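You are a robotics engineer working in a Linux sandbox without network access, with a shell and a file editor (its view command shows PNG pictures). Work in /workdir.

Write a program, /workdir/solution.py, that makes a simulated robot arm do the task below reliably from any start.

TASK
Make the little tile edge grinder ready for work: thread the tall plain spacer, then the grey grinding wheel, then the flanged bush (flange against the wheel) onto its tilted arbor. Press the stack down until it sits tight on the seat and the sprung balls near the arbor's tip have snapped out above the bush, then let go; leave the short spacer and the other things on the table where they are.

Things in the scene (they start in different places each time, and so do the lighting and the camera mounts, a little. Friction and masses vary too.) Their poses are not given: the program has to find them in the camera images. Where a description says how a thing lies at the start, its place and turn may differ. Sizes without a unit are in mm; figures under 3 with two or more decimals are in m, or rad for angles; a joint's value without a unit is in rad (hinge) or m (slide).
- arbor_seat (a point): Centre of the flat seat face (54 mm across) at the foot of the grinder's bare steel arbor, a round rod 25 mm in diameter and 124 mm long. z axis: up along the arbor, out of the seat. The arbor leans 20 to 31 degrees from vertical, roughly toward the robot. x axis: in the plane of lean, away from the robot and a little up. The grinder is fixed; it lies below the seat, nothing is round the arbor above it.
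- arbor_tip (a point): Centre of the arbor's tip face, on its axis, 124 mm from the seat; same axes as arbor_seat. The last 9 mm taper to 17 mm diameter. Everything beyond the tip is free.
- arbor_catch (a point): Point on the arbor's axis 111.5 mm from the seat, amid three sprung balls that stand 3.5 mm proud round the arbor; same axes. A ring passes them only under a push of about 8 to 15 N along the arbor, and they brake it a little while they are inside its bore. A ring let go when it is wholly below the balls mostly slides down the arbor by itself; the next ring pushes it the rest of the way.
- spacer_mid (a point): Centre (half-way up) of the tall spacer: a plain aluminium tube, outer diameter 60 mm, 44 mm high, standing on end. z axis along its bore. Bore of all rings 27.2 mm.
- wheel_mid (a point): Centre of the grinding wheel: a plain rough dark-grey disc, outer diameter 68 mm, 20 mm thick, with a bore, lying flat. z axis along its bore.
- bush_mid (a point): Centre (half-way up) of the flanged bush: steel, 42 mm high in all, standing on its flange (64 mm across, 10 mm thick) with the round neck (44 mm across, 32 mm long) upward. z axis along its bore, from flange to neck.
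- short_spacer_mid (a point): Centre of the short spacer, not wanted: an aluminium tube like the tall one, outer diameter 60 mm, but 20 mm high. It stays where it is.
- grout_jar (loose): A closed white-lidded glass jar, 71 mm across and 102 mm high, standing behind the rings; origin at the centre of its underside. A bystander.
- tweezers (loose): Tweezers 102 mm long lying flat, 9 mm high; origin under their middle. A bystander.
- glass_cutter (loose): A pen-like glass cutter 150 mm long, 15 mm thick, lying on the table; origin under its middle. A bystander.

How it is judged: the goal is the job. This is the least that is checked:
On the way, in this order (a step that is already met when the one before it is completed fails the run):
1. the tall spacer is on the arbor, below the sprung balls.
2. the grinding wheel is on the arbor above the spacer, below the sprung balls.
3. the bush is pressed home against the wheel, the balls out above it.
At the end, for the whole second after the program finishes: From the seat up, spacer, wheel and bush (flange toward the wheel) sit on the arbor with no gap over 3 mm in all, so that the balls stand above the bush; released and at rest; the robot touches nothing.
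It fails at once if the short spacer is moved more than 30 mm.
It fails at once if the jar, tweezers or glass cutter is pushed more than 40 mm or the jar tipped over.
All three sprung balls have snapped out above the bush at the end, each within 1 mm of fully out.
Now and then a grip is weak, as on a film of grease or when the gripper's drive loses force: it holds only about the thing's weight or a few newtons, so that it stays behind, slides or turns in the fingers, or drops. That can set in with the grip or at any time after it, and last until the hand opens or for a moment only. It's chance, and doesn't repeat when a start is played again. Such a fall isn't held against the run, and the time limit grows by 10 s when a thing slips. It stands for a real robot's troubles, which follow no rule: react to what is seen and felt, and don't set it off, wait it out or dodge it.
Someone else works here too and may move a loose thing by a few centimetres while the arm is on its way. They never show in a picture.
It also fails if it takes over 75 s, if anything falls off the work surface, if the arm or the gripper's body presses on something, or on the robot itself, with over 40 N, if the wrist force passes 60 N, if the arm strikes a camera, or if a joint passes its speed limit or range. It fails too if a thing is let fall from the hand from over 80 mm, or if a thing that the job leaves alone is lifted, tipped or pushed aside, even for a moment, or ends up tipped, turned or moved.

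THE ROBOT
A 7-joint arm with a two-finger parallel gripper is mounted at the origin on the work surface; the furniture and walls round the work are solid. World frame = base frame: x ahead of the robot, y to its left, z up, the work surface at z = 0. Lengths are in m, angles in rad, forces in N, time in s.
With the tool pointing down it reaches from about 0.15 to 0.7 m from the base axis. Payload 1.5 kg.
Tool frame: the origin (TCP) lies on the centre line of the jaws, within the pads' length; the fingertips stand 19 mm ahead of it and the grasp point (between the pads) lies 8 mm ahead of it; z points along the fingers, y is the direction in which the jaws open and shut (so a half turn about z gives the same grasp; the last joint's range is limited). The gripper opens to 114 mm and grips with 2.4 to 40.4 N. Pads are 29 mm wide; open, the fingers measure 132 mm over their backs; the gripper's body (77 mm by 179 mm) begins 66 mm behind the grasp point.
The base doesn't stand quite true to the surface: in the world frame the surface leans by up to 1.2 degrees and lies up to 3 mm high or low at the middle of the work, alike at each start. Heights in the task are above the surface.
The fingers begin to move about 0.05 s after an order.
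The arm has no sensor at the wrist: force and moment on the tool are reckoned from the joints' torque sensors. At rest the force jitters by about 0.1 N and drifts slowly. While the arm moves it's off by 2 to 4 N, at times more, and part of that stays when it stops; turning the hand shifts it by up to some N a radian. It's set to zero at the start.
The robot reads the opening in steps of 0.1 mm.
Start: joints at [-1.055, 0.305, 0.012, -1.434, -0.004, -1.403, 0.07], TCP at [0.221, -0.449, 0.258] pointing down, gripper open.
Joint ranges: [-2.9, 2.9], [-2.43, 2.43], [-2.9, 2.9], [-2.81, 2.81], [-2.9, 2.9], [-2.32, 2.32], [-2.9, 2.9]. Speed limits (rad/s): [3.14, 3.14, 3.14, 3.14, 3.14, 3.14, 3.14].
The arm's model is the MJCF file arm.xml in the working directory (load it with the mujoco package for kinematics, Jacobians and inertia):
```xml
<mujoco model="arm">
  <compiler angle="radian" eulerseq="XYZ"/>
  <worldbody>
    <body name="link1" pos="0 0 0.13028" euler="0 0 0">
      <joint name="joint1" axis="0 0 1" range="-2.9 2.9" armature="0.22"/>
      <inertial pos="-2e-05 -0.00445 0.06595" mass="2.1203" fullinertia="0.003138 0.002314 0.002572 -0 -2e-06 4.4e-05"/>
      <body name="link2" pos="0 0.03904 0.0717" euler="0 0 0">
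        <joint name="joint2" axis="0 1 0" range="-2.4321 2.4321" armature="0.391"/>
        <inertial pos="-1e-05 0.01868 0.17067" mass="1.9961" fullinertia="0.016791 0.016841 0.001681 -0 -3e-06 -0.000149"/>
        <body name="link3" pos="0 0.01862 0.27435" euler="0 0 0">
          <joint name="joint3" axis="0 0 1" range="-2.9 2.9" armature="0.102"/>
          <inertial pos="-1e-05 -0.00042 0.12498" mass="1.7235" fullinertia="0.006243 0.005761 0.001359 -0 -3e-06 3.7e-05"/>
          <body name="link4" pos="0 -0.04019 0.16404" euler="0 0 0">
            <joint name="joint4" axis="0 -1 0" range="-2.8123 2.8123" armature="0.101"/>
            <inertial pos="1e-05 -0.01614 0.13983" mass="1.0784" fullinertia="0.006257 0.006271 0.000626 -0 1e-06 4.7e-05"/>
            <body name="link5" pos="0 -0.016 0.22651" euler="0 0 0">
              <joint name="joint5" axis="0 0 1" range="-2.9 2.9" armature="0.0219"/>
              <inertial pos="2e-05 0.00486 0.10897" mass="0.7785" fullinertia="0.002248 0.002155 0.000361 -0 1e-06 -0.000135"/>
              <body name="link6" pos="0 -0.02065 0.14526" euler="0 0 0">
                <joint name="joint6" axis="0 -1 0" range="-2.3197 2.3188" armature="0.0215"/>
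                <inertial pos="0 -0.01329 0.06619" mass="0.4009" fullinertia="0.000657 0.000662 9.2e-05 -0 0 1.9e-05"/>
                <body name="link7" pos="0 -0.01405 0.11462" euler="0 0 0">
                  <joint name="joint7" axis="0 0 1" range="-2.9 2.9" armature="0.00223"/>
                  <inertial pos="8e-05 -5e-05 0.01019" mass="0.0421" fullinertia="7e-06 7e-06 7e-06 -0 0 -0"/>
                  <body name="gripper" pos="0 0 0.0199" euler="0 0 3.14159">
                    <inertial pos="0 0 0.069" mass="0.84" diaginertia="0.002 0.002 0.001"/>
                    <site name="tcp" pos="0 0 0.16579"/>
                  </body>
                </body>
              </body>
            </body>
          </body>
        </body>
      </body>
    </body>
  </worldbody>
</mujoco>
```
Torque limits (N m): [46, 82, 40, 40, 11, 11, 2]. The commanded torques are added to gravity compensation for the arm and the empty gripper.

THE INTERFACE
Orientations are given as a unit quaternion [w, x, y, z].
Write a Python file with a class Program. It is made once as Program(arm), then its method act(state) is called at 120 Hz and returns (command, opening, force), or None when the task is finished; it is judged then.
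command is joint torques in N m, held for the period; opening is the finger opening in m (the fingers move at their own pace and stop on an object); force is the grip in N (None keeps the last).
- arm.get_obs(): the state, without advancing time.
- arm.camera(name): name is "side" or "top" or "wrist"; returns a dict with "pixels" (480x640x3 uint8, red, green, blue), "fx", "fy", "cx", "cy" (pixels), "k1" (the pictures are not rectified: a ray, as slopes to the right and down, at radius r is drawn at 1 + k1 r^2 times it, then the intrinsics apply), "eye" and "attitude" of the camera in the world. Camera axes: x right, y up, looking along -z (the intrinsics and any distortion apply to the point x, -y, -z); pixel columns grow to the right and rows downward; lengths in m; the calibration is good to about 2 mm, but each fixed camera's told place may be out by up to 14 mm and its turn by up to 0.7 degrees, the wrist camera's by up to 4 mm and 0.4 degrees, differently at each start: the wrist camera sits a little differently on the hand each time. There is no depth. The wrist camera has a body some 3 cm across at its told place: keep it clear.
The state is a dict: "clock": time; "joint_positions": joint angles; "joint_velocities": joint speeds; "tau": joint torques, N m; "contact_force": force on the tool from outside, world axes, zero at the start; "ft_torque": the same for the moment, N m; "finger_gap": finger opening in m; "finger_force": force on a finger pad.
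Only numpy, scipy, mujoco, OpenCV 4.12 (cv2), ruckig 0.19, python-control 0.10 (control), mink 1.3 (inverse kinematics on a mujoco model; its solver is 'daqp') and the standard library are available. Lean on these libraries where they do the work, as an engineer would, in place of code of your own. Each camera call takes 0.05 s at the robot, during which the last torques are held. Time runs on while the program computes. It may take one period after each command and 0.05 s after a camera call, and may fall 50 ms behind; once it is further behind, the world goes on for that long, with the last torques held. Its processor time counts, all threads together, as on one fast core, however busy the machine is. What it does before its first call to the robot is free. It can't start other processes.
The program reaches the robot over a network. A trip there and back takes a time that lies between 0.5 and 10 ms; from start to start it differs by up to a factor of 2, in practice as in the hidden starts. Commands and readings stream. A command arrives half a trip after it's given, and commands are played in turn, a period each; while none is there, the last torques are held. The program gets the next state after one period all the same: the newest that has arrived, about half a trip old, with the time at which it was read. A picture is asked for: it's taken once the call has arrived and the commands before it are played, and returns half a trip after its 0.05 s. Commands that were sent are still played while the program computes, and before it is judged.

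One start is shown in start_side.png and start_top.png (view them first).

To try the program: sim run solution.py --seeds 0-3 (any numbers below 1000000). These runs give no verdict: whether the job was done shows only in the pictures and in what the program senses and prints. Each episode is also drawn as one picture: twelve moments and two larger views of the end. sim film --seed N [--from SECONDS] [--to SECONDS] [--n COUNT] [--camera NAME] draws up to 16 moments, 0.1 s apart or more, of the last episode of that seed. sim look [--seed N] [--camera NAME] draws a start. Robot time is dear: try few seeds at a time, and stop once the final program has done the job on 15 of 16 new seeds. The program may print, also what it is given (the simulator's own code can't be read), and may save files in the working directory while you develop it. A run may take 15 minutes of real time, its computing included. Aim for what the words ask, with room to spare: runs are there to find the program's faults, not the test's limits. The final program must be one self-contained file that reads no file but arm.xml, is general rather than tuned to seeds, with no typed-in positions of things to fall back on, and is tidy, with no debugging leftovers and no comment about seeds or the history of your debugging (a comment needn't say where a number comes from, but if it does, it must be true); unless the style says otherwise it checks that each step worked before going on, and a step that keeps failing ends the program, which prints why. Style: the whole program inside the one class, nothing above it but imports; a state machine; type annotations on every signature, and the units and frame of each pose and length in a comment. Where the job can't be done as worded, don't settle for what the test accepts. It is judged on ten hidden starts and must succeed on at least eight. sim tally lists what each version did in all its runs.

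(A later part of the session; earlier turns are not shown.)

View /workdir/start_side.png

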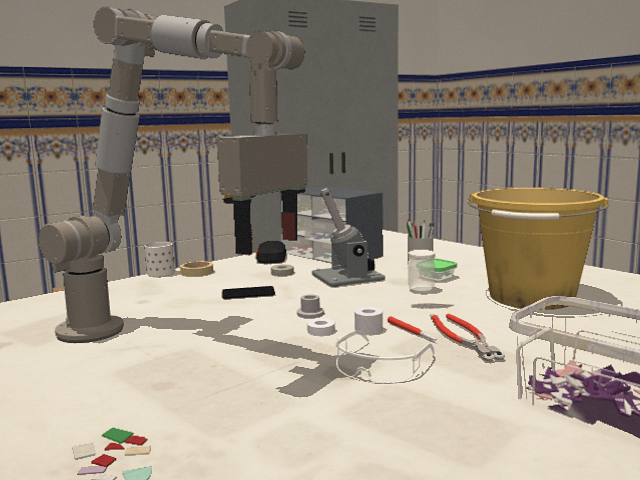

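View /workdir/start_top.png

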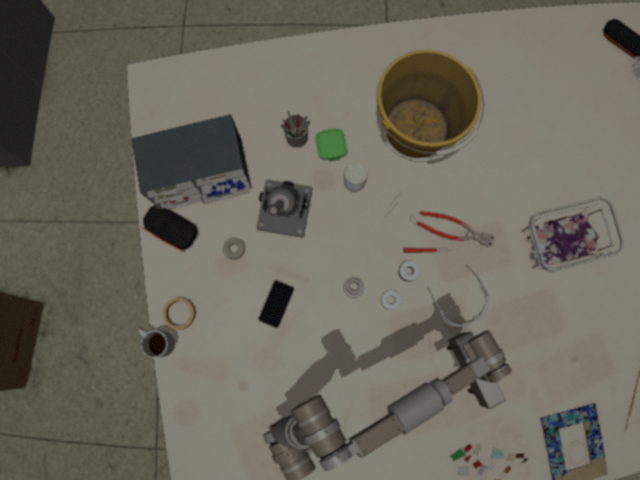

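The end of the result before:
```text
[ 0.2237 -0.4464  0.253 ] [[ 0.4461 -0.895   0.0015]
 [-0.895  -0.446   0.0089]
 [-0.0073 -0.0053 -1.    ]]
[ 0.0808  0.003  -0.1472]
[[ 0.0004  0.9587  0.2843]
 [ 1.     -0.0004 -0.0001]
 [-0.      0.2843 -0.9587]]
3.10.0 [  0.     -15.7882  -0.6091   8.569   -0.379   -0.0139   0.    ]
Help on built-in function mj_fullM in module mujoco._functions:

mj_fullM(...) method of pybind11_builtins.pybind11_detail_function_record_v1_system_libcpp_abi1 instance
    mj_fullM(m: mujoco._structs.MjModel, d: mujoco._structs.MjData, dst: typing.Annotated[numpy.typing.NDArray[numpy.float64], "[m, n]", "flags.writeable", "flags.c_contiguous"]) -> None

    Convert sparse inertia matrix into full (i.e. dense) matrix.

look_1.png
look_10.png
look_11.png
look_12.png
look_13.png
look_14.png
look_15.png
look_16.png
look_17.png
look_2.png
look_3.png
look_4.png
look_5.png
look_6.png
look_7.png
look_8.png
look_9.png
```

```bash
cd /workdir; python -c "
import cv2,numpy as np
a=cv2.resize(cv2.imread('pics/look_5.png')[160:320,220:380],None,fx=4,fy=4,interpolation=cv2.INTER_CUBIC)
b=cv2.resize(cv2.imread('pics/look_1.png')[190:270,210:290],None,fx=8,fy=8,interpolation=cv2.INTER_CUBIC)
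cv2.imwrite('/tmp/m.png',np.hstack([a,cv2.convertScaleAbs(b,alpha=1.6)]))"
```

View /tmp/m.png

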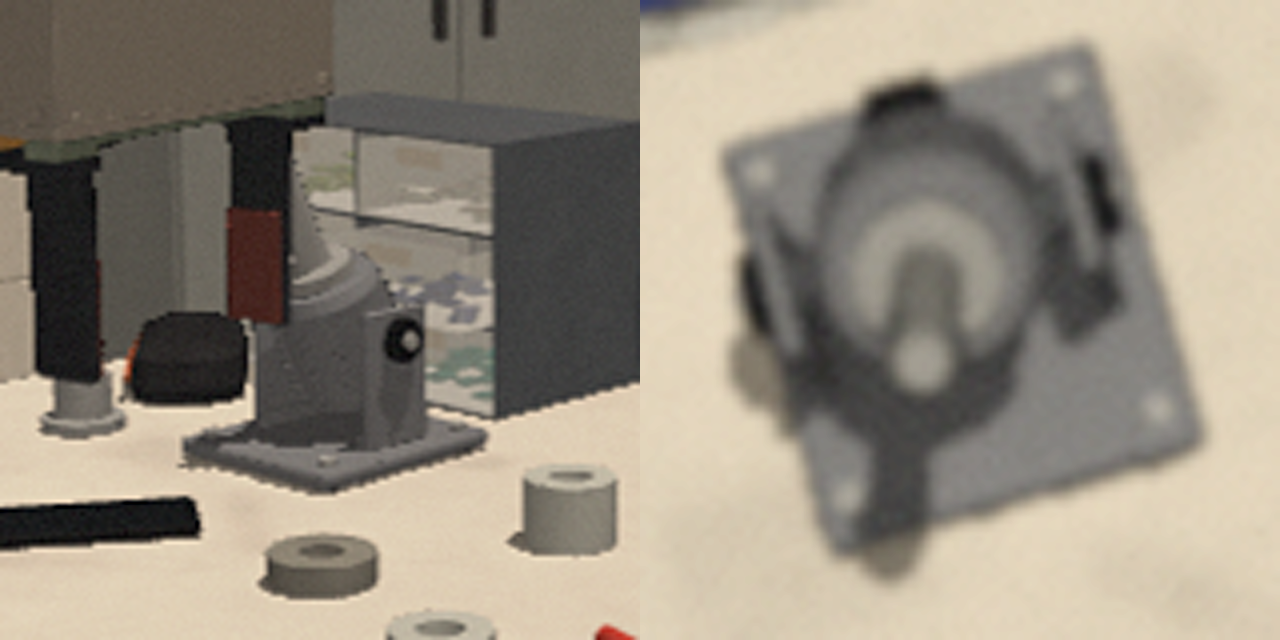

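```bash
cd /workdir; mkdir -p data; cat > dev/p1.py <<'E'
import numpy as np, pickle, mujoco, mink, ruckig, time, cv2
from scipy.spatial.transform import Rotation as Rot
class Program:
    DT=1/120
    def __init__(s, arm):
        s.arm=arm
        s.m=mujoco.MjModel.from_xml_path('arm.xml'); s.d=mujoco.MjData(s.m)
        s.cfg=mink.Configuration(s.m)
        s.task=mink.FrameTask('tcp','site',1.0,0.3)
        s.post=mink.PostureTask(s.m,cost=np.array([0,0,3e-3,0,0,0,0]),gain=0.03)
        s.post.set_target(np.zeros(7))
        s.lim=[mink.ConfigurationLimit(s.m)]
        s.gen=None; s.log=[]; s.pics=[]; s.open=0.114; s.I=np.zeros(7); s.qd=np.zeros(7); s.M=np.zeros((7,7))
    def rot(s,x):
        return (Rot.from_rotvec([x[3],x[4],0])*Rot.from_rotvec([0,0,x[5]])).as_matrix()@np.diag([1.,-1,-1])
    def move(s,g,v=0.5,a=1.5):
        i=ruckig.InputParameter(6); i.current_position=list(s.x); i.target_position=list(g)
        k=np.array([1,1,1,3,3,4.])
        i.max_velocity=list(k*v); i.max_acceleration=list(k*a); i.max_jerk=list(k*a*8); i.synchronization=ruckig.Synchronization.Phase
        tr=ruckig.Trajectory(6); ruckig.Ruckig(6).calculate(i,tr)
        for t in np.arange(s.DT,tr.duration+s.DT,s.DT):
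            s.x=np.array(tr.at_time(min(t,tr.duration))[0]); yield
    def wait(s,t):
        for _ in range(int(t*120)): yield
    def snap(s,n):
        c=s.arm.camera(n); c['q']=s.st['joint_positions'].copy(); c['name']=n; c['t']=s.st['clock']; c['gap']=s.st['finger_gap']; s.pics.append(c); return c
    def run(s):
        yield from s.wait(0.2)
        c=s.snap('top'); s.snap('side')
        for a in (-0.6,-0.1,0.4,0.8):
            yield from s.move([0.38*np.cos(a),0.38*np.sin(a),0.33,0.2*np.sin(a),-0.2*np.cos(a),a]); yield from s.wait(0.3); s.snap('wrist')
        s.snap('side')
        C=Rot.from_quat(c['attitude'],scalar_first=True).as_matrix()
        u=(246-c['cx'])/c['fx']; v=(224-c['cy'])/c['fx']; r=C@[u,-v,-1]; S=c['eye']+r*(0.13-c['eye'][2])/r[2]; print(S)
        a=np.arctan2(S[1],S[0]); er=np.array([np.cos(a),np.sin(a),0]); et=np.array([-er[1],er[0],0])
        for dr,dt,z,tl,tr,yaw in ((-0.06,0,0.31,0,0,0),(-0.07,0.09,0.29,0.1,-0.3,0.5),(-0.07,-0.09,0.29,0.1,0.3,-0.5),(-0.03,-0.10,0.28,0,0.3,-1.5),(-0.08,0,0.30,0.45,0,0),(-0.17,0,0.27,0.45,0,0),(-0.2,0,0.2,0.8,0,0)):
            p=S+er*dr+et*dt; p[2]=z; w=-et*tl+er*tr
            yield from s.move([*p,w[0],w[1],a+yaw]); yield from s.wait(0.4); s.snap('wrist')
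        for px in ((333,273),(385,276),(337,217)):
            u=(px[0]-c['cx'])/c['fx']; v=(px[1]-c['cy'])/c['fx']; r=C@[u,-v,-1]; P=c['eye']+r*(0.03-c['eye'][2])/r[2]
            yield from s.move([P[0],P[1],0.16,0,0,0]); yield from s.wait(0.4); s.snap('wrist')
        s.open=0.06; yield from s.wait(0.8); s.snap('wrist')
        s.open=0.0; yield from s.wait(0.8); s.snap('wrist')
        yield from s.move(s.x+[0,0,0.03,0,0,0],0.02); yield from s.move(s.x-[0,0,0.03,0,0,0],0.02)
        yield from s.move(s.x+[0,0.03,0,0,0,0],0.02); yield from s.move(s.x-[0.03,0.03,0,0,0,0],0.02)
        pickle.dump((s.log,s.pics),open('data/p1.pkl','wb'))
    def act(s,st):
        t0=time.process_time()
        s.st=st; q=st['joint_positions']; v=st['joint_velocities']
        s.d.qpos[:]=q; s.d.qvel[:]=s.qd; s.m.opt.gravity[:]=0; mujoco.mj_forward(s.m,s.d)
        if s.gen is None:
            s.cfg.update(q); T=s.d.site_xmat[0].reshape(3,3); w=np.cross([0,0,-1],T[:,2])
            s.x=np.array([*s.d.site_xpos[0],w[0],w[1],np.arctan2(T[1,0],T[0,0])]); s.gen=s.run()
        try: next(s.gen)
        except StopIteration: return None
        s.task.set_target(mink.SE3.from_rotation_and_translation(mink.SO3.from_matrix(s.rot(s.x)),s.x[:3]))
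        qd=mink.solve_ik(s.cfg,[s.task,s.post],s.DT,'daqp',damping=1e-8,limits=s.lim)
        qr=s.cfg.q.copy(); s.cfg.integrate_inplace(qd,s.DT)
        qdd=np.clip((qd-s.qd)/s.DT,-15,15); vr=s.qd; s.qd=qd
        mujoco.mj_fullM(s.m,s.d,s.M)
        e=qr-vr*s.DT*0.5-q
        K=s.M*500+np.diag([0,0,0,0,5,5,4.]); D=s.M*34+np.diag([0,0,0,0,0.1,0.1,0.04])
        s.I+=K@e*s.DT*4
        tau=s.M@qdd+s.d.qfrc_bias+K@e+D@(vr-v)+s.I
        s.log.append(dict(st,qr=qr,vr=vr,cmd=tau,ff=s.M@qdd+s.d.qfrc_bias,x=s.x.copy(),p=s.d.site_xpos[0].copy(),cpu=time.process_time()-t0))
        return tau,s.open,20
E
sim run dev/p1.py --seeds 1; python -c "
import pickle,cv2,numpy as np
l,p=pickle.load(open('data/p1.pkl','rb'))
w=[c['pixels'][:,:,::-1] for c in p if c['name']=='wrist'];print(len(w))
cv2.imwrite('/tmp/m.png',np.vstack([np.hstack(w[i:i+3]) for i in (0,3,6)]))
w+= [p[6]['pixels'][:,:,::-1],w[0]*0]
cv2.imwrite('/tmp/m2.png',np.vstack([np.hstack(w[i:i+3]) for i in (9,12,15)]))
import matplotlib"
```

View /tmp/m.png

View /tmp/m2.png

```text
seed 1: stopped at 14.57 s: joint 7 passed its speed limit (14.57 s)
  peaks (forces smoothed over 0.04 s; joint_speed as a share of its limit): {'wrist_N': 3.65, 'joint_speed': 1.14}
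  printed:
    [0.59314446 0.14980409 0.13      ]
seed 1 drawn, picture: /workdir/pics/film_2_1.png
1 run
Traceback (most recent call last):
  File "<string>", line 3, in <module>
    l,p=pickle.load(open('data/p1.pkl','rb'))
                    ~~~~^^^^^^^^^^^^^^^^^^^^
FileNotFoundError: [Errno 2] No such file or directory: 'data/p1.pkl'
```

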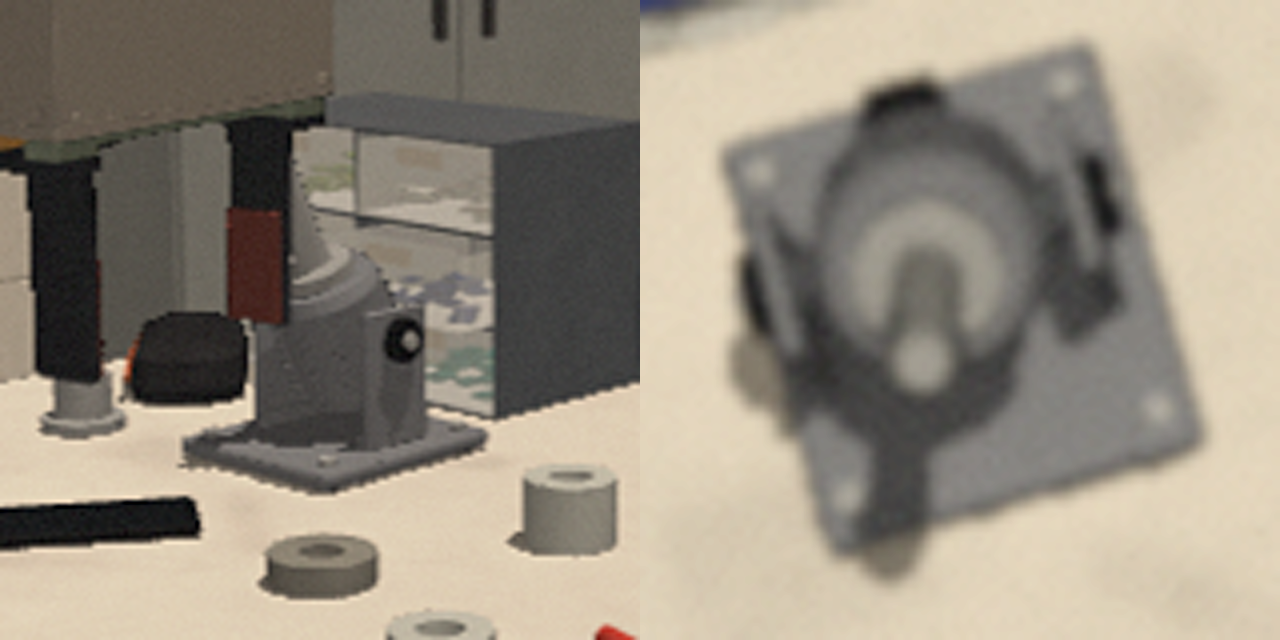

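```text
The path /tmp/m2.png does not exist. Please provide a valid path.
```

```bash
cd /workdir; cat > dev/fake1.py <<'E'
import sys,mujoco,numpy as np,importlib
sys.path.insert(0,'dev'); from p1 import Program
np.set_printoptions(precision=3,suppress=True)
m=mujoco.MjModel.from_xml_path('arm.xml');m.opt.gravity[:]=0;m.opt.timestep=1/1200;m.dof_frictionloss[:]=[.6,.8,.4,.4,.1,.1,.03];d=mujoco.MjData(m)
d.qpos[:]=[-1.055, 0.305, 0.012, -1.434, -0.004, -1.403, 0.07]
class A:
    def camera(s,n): return {'fx': 561.8, 'cx': 323.69, 'cy': 237.8, 'eye': np.array([ 0.30598524, -0.06655395,  1.68069821]), 'attitude': np.array([-0.69823304, -0.05538088,  0.05472117,  0.71162432])}
p=Program(A());prev=np.zeros(7)
while 1:
    r=p.act(dict(clock=d.time,joint_positions=d.qpos.copy(),joint_velocities=d.qvel.copy(),finger_gap=0))
    if r is None:break
    d.qfrc_applied[:]=prev; mujoco.mj_step(m,d,10); prev=r[0]
print(np.abs([l['vr'] for l in p.log]).max(0),np.abs([l['joint_velocities'] for l in p.log]).max(0),d.time,np.mean([l['cpu'] for l in p.log]))
for l in p.log[::120]:print(round(l['clock']),l['qr'],l['p']-l['x'][:3])
E
python dev/fake1.py
```

```text
[0.593 0.15  0.13 ]
[1.41  1.19  0.043 1.531 4.376 2.073 4.546] [1.41  1.193 0.057 1.527 5.052 2.068 4.958] 25.408333333318346 0.0001486712463102707
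0 [-1.055  0.305  0.012 -1.434 -0.004 -1.403  0.07 ] [0. 0. 0.]
1 [-0.51  -0.116  0.001 -1.727 -0.018 -1.335  0.101] [-0.    -0.001 -0.   ]
2 [-0.075 -0.134  0.    -1.739 -0.021 -1.341  0.11 ] [-0.003 -0.004 -0.001]
3 [ 0.283 -0.144  0.    -1.747 -0.021 -1.346  0.11 ] [ 0.001 -0.005  0.   ]
4 [ 0.642 -0.134  0.    -1.739 -0.021 -1.342  0.108] [ 0.004 -0.003  0.001]
5 [ 0.779 -0.068 -0.    -1.682  0.004 -1.355  0.056] [-0.003  0.002  0.   ]
6 [ 0.308  0.421 -0.    -1.128  0.    -1.593  0.06 ] [ 0. -0.  0.]
7 [ 0.641  0.4    0.    -1.281 -0.317 -1.488 -0.075] [ 0.  0. -0.]
8 [ 0.005  0.385 -0.    -1.24   0.285 -1.486  0.183] [-0.     0.002 -0.   ]
9 [-0.024  0.461 -0.    -1.141  0.306 -1.56   0.581] [-0.001  0.001  0.   ]
10 [-0.014  0.576 -0.    -0.976  0.291 -1.665  1.254] [-0. -0.  0.]
11 [ 0.32   0.086  0.    -1.67  -0.031 -0.946  0.116] [ 0.    -0.001 -0.   ]
12 [ 0.35  -0.087 -0.    -1.92  -0.059 -0.862  0.131] [0.002 0.001 0.001]
13 [ 0.389 -0.233  0.    -2.324 -0.252 -0.369  0.345] [0.001 0.    0.002]
14 [ 0.215 -0.175 -0.002 -2.31   0.056 -0.371 -0.03 ] [-0.002  0.005  0.   ]
15 [-0.128  0.307 -0.    -1.708  0.    -1.127 -0.128] [ 0. -0.  0.]
16 [-0.436  0.394 -0.    -1.582  0.    -1.166 -0.436] [-0. -0.  0.]
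17 [-0.12   0.673  0.    -1.126 -0.    -1.342 -0.12 ] [-0.  0. -0.]
18 [-0.119  0.675  0.    -1.124 -0.    -1.343 -0.119] [-0. -0.  0.]
19 [-0.119  0.675  0.    -1.124 -0.    -1.343 -0.119] [-0.  0. -0.]
20 [-0.119  0.665  0.    -1.092 -0.    -1.385 -0.119] [ 0.  0. -0.]
21 [-0.119  0.663 -0.    -1.079  0.    -1.4   -0.119] [-0.001  0.     0.001]
22 [-0.119  0.673 -0.    -1.117  0.    -1.352 -0.119] [0. 0. 0.]
23 [-0.096  0.669 -0.    -1.134  0.    -1.339 -0.096] [-0. -0. -0.]
24 [-0.076  0.658 -0.    -1.153  0.    -1.331 -0.076] [0.    0.001 0.   ]
25 [-0.111  0.618 -0.    -1.222  0.    -1.301 -0.111] [0. 0. 0.]
```

```bash
cd /workdir; sed -i 's/,(-0.2,0,0.2,0.8,0,0)/,(-0.19,0,0.24,0.55,0,0)/; s/s.lim=\[mink.ConfigurationLimit(s.m)\]/s.lim=[mink.ConfigurationLimit(s.m),mink.VelocityLimit(s.m,{f"joint{i}":2.3 for i in range(1,8)})]/' dev/p1.py; python dev/fake1.py | sed -n 2p; sim run dev/p1.py --seeds 1; python -c "
import pickle,cv2,numpy as np
l,p=pickle.load(open('data/p1.pkl','rb'))
w=[c['pixels'][:,:,::-1] for c in p if c['name']=='wrist'];print(len(w))
cv2.imwrite('/tmp/m.png',np.vstack([np.hstack(w[i:i+3]) for i in (0,3,6)]))
w+= [p[6]['pixels'][:,:,::-1],w[0]*0]
cv2.imwrite('/tmp/m2.png',np.vstack([np.hstack(w[i:i+3]) for i in (9,12,15)]))
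import matplotlib"; cp data/p1.pkl data/p1_s1.pkl
```

View /tmp/m.png

View /tmp/m2.png

```text
[1.41  1.208 0.043 1.251 1.36  1.13  2.101] [1.41  1.209 0.057 1.258 1.369 1.144 2.103] 25.04999999998534 0.0001763231969394557
seed 1: ran (27.5 s, 0.15 s of it while the program computed)
  peaks (forces smoothed over 0.04 s; joint_speed as a share of its limit): {'wrist_N': 3.65, 'joint_speed': 0.71}
  printed:
    [0.59314446 0.14980409 0.13      ]
seed 1 drawn, picture: /workdir/pics/film_3_1.png
1 run
16
```

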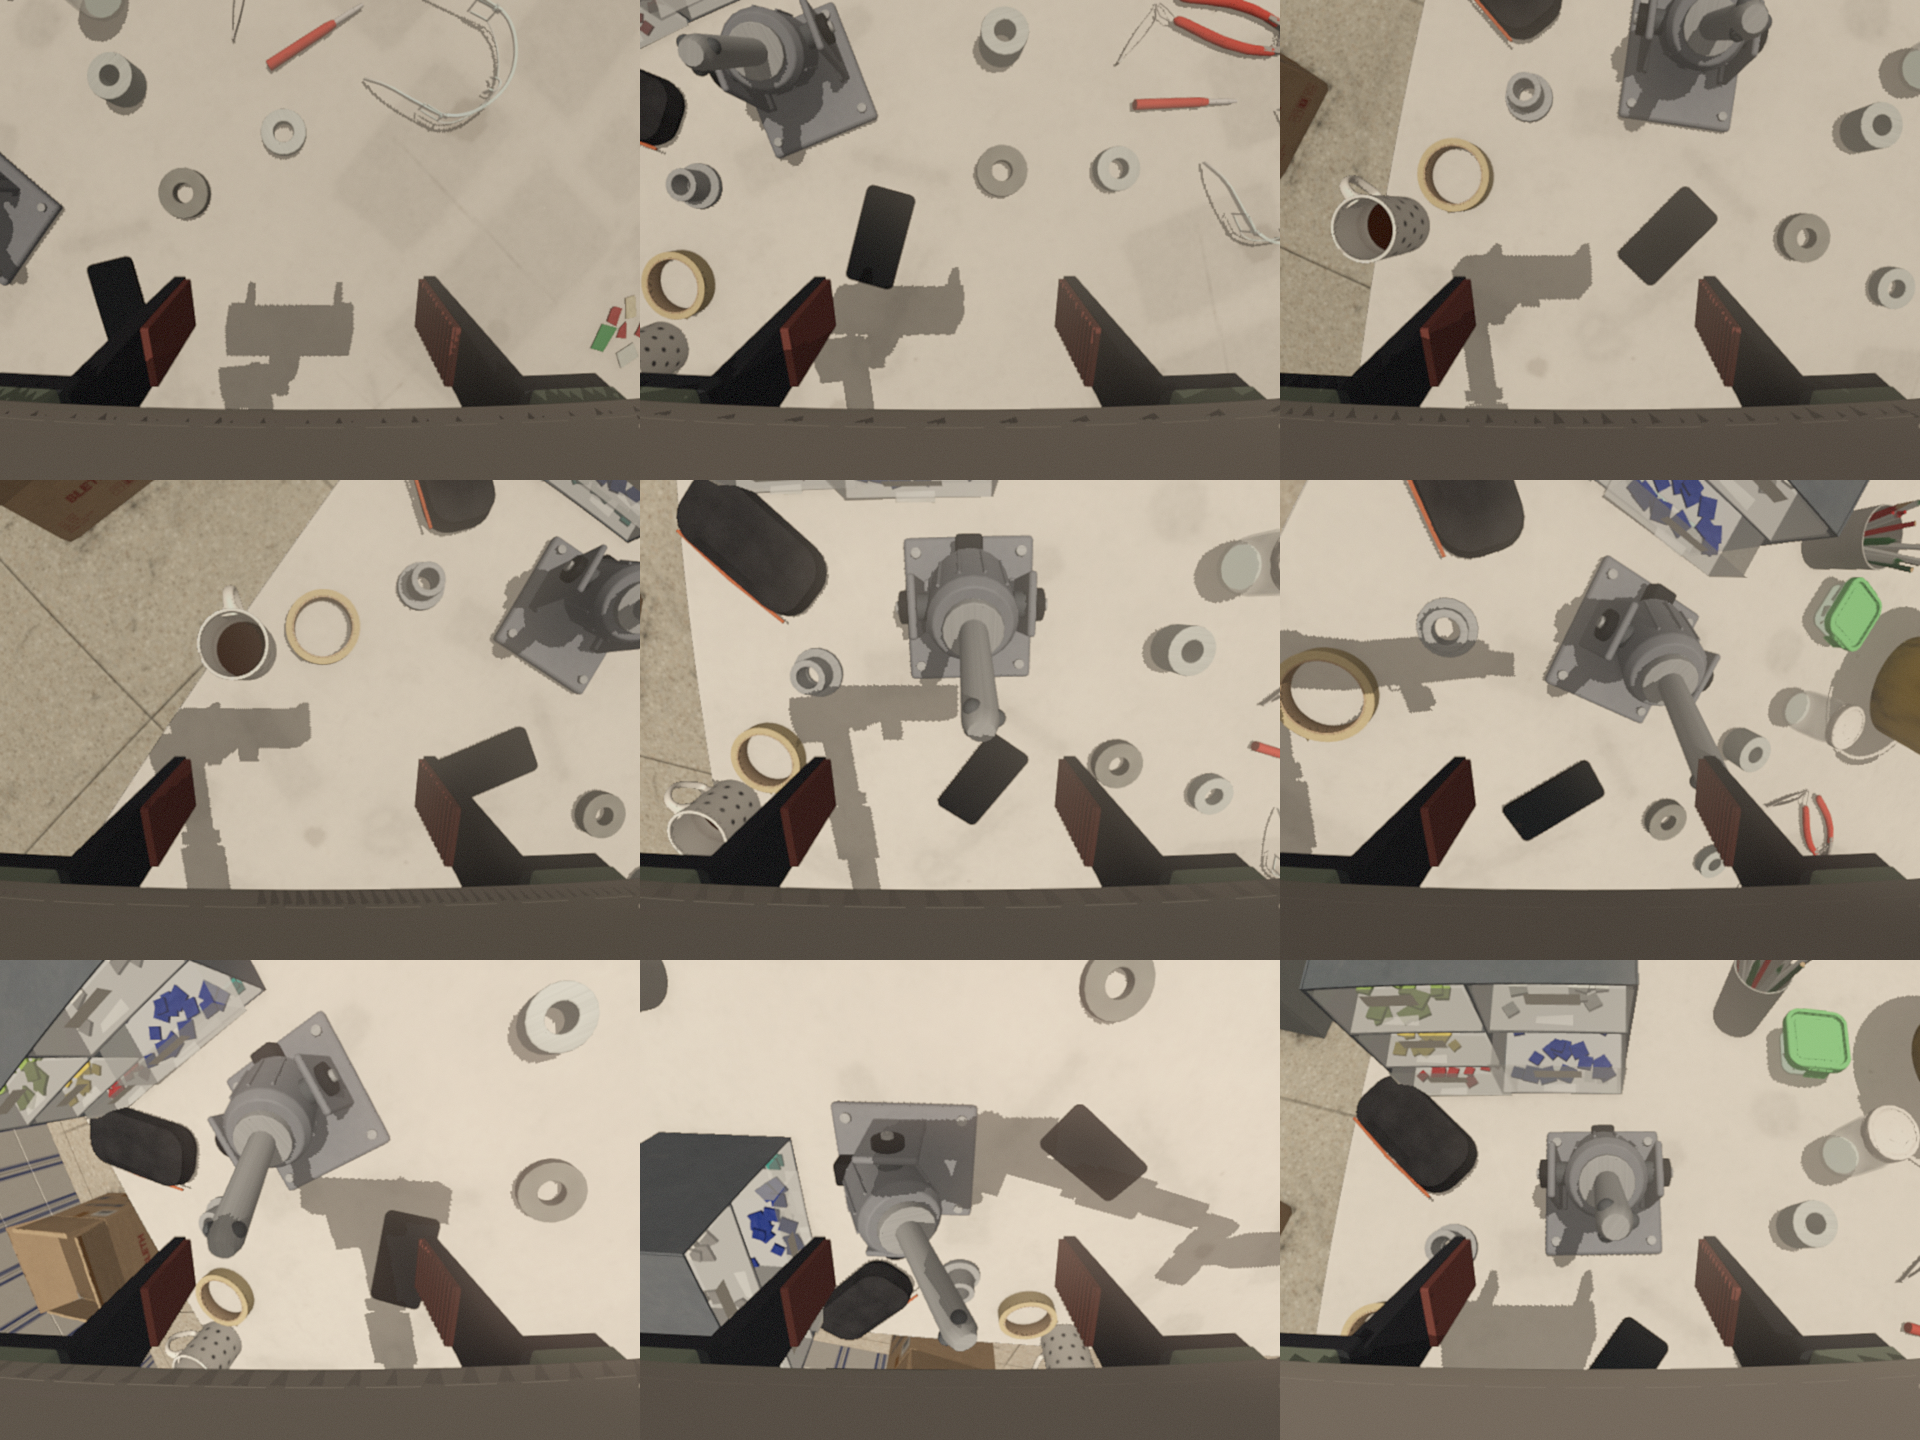

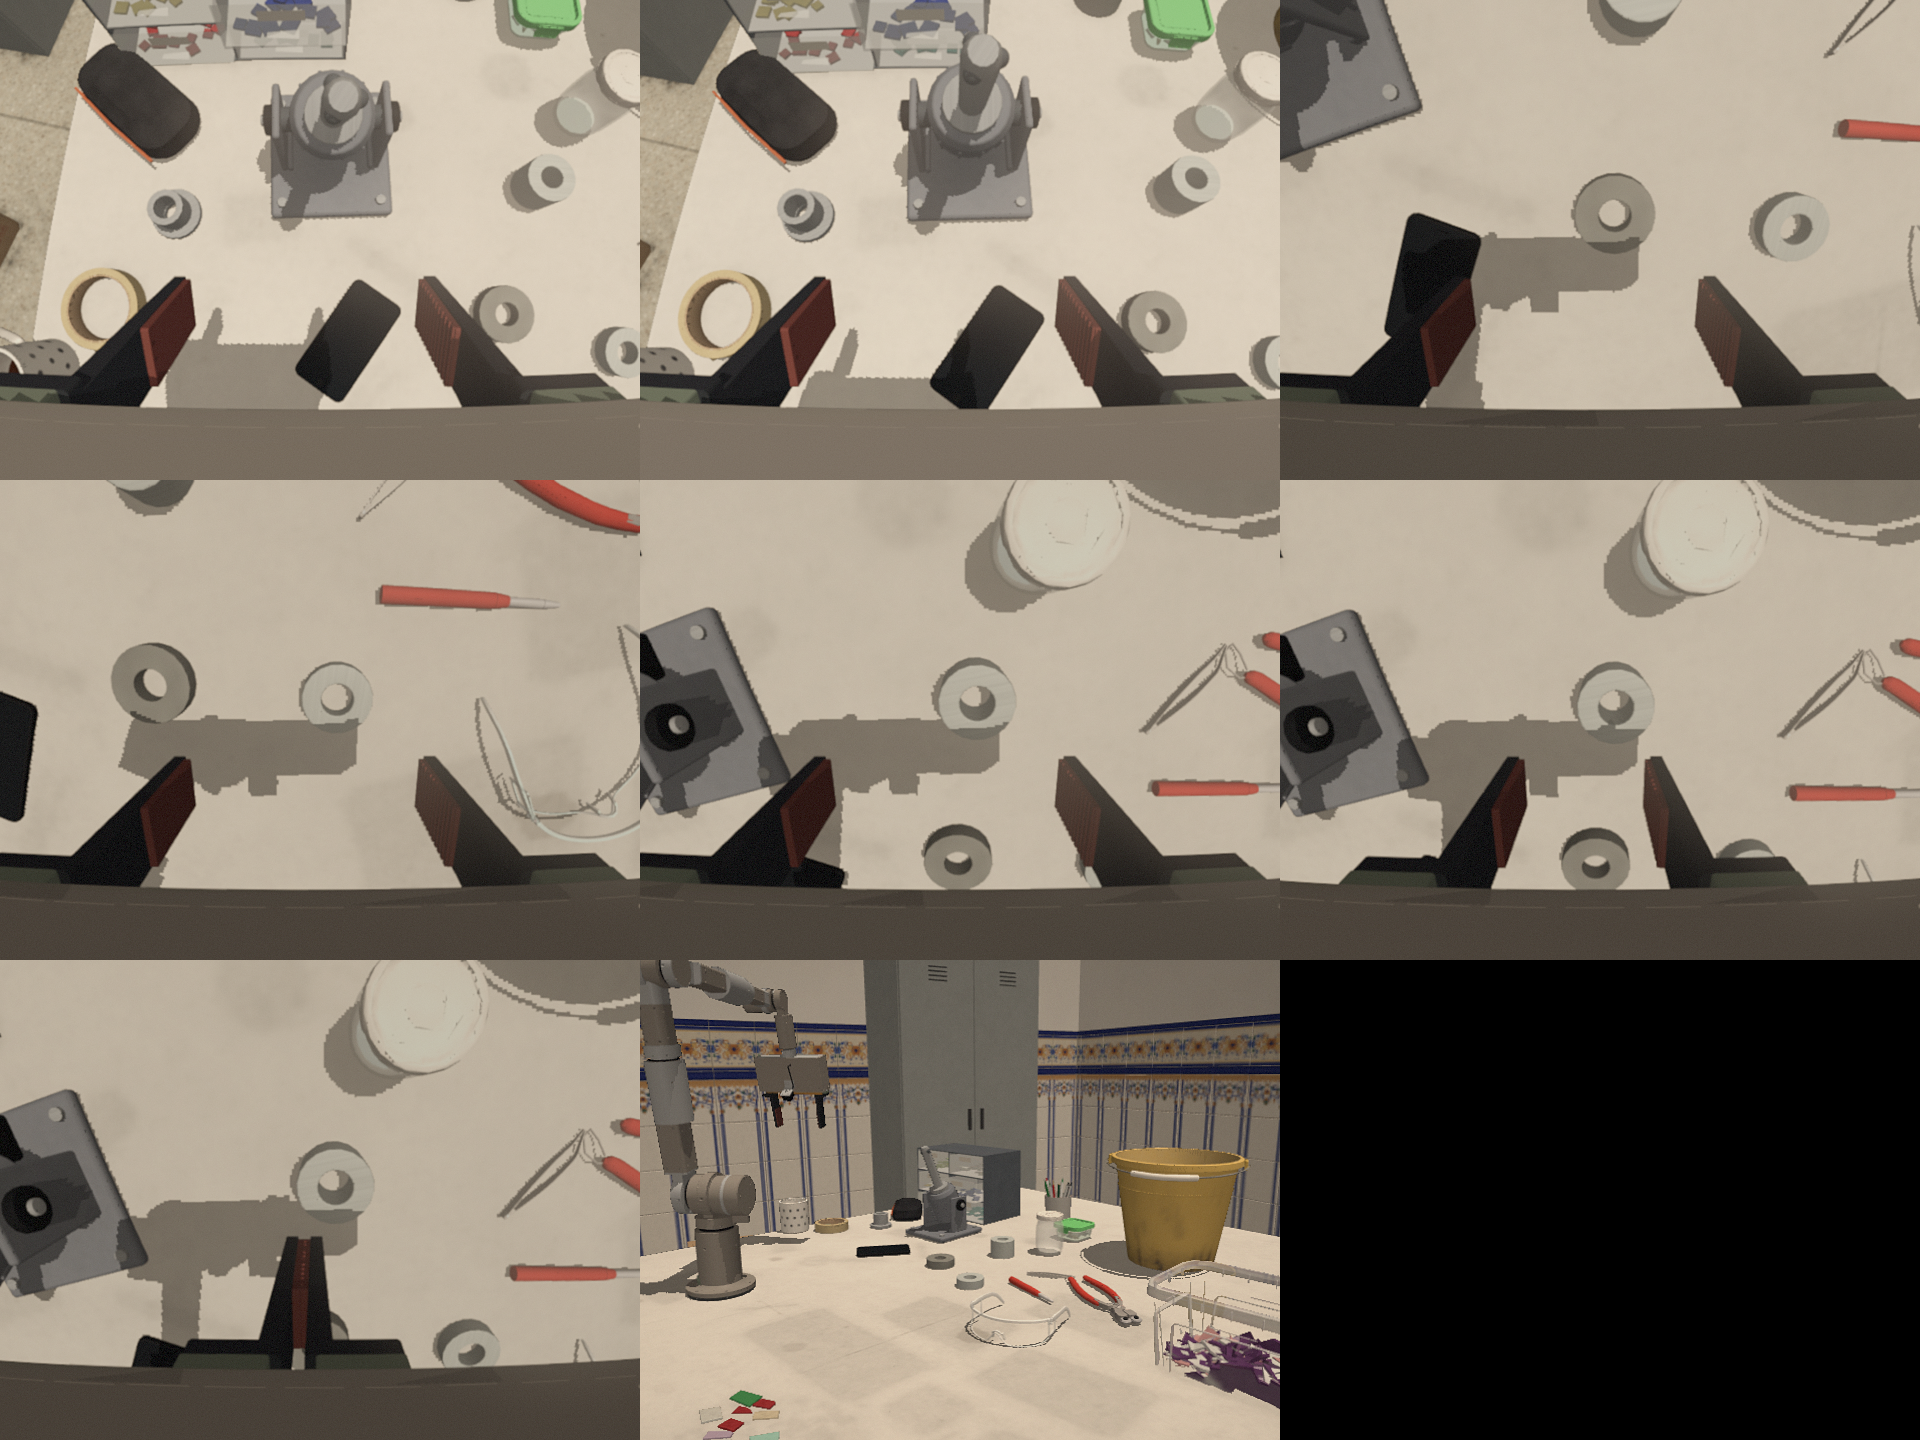

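```bash
cd /workdir; cat > dev/a1.py <<'E'
import pickle,cv2,numpy as np,mujoco
from scipy.spatial.transform import Rotation as R
import matplotlib; matplotlib.use('Agg'); import matplotlib.pyplot as plt
np.set_printoptions(precision=4,suppress=True,linewidth=150)
l,p=pickle.load(open('data/p1_s1.pkl','rb'))
w=[c for c in p if c['name']=='wrist']
cr=[(4,340,170),(6,270,200),(7,270,290),(8,330,230),(9,335,110),(10,335,100),(13,335,220),(9,175,210)]
t=[cv2.resize(cv2.getRectSubPix(w[i]['pixels'][:,:,::-1].copy(),(200,200),(x,y)),None,fx=2.4,fy=2.4,interpolation=cv2.INTER_CUBIC) for i,x,y in cr]
cv2.imwrite('/tmp/m.png',np.vstack([np.hstack(t[:4]),np.hstack(t[4:])]))
m=mujoco.MjModel.from_xml_path('arm.xml');d=mujoco.MjData(m)
for c in w[::2]:
    d.qpos[:]=c['q'];mujoco.mj_forward(m,d);T=d.site_xmat[0].reshape(3,3)
    print(T.T@(c['eye']-d.site_xpos[0]),R.from_matrix(T.T@R.from_quat(c['attitude'],scalar_first=True).as_matrix()).as_rotvec())
g=lambda k:np.array([x[k] for x in l]);t=g('clock')
f,a=plt.subplots(5,figsize=(18,14))
a[0].plot(t,(g('p')-g('x')[:,:3])*1e3);a[1].plot(t,g('contact_force'));a[2].plot(t,(g('cmd')-g('ff'))[:,:4]);a[3].plot(t,(g('cmd')-g('ff'))[:,4:]);a[4].plot(t,g('finger_gap'))
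[x.grid() for x in a];plt.tight_layout();plt.savefig('/tmp/m2.png',dpi=90)
v=g('joint_velocities');r=g('cmd')-g('ff')
for j in range(7):
    k=abs(v[:,j])>0.01;A=np.c_[np.sign(v[k,j]),v[k,j],np.ones(k.sum()),g('ff')[k,j]];s=np.linalg.lstsq(A,r[k,j])[0];print(j,s,np.std(A@s-r[k,j]))
print(g('cpu').mean(),g('cpu').max(),np.unique(np.round(np.diff(t),3),return_counts=True))
print(g('joint_positions')[2380:2390])
E
python dev/a1.py
```

View /tmp/m.png

View /tmp/m2.png

```text
[ 0.0808  0.0036 -0.1467] [2.0656 2.0664 0.3007]
[ 0.0808  0.0035 -0.1467] [2.0658 2.0662 0.3007]
[ 0.0808  0.0036 -0.1467] [2.0656 2.0664 0.3007]
[ 0.0807  0.0032 -0.1466] [2.0665 2.0651 0.3005]
[ 0.0808  0.0036 -0.1467] [2.0656 2.0664 0.3007]
[ 0.0808  0.0036 -0.1467] [2.0656 2.0664 0.3007]
[ 0.0808  0.0036 -0.1467] [2.0656 2.0664 0.3007]
[ 0.0808  0.0036 -0.1467] [2.0656 2.0664 0.3007]
0 [ 1.2422  1.022  -0.0312  0.2241] 1.0639426697711762
1 [ 4.467   0.7566 -0.0445  0.0807] 1.0103859276067642
2 [ 0.8891 -5.4485 -0.0064  0.2613] 0.5590221850558483
3 [ 1.9684  1.057  -0.0217  0.1638] 0.2150088906920797
4 [ 0.2547  1.0663 -0.0124 -0.1418] 0.2101216286282696
5 [ 0.2834  0.991  -0.0002 -0.0571] 0.08052900274283976
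6 [ 0.0593  0.2069 -0.0004  1.0958] 0.01085372025617794
0.00016971563061564285 0.008283150000000017 (array([0.008, 0.058, 0.067, 0.117]), array([2987,   10,    5,    2]))
[[-0.1181  0.6642 -0.0024 -1.0836  0.0004 -1.3936 -0.1187]
 [-0.1181  0.6641 -0.0024 -1.0833  0.0004 -1.394  -0.1187]
 [-0.1181  0.664  -0.0024 -1.0829  0.0004 -1.3944 -0.1187]
 [-0.1181  0.6639 -0.0024 -1.0826  0.0004 -1.3948 -0.1187]
 [-0.1181  0.6638 -0.0024 -1.0823  0.0004 -1.3952 -0.1187]
 [-0.1181  0.6638 -0.0024 -1.0819  0.0004 -1.3956 -0.1187]
 [-0.1181  0.6637 -0.0024 -1.0816  0.0004 -1.3961 -0.1187]
 [-0.1181  0.6636 -0.0024 -1.0813  0.0004 -1.3965 -0.1187]
 [-0.1181  0.6635 -0.0024 -1.0809  0.0004 -1.3969 -0.1187]
 [-0.1181  0.6635 -0.0024 -1.0806  0.0004 -1.3973 -0.1187]]
```

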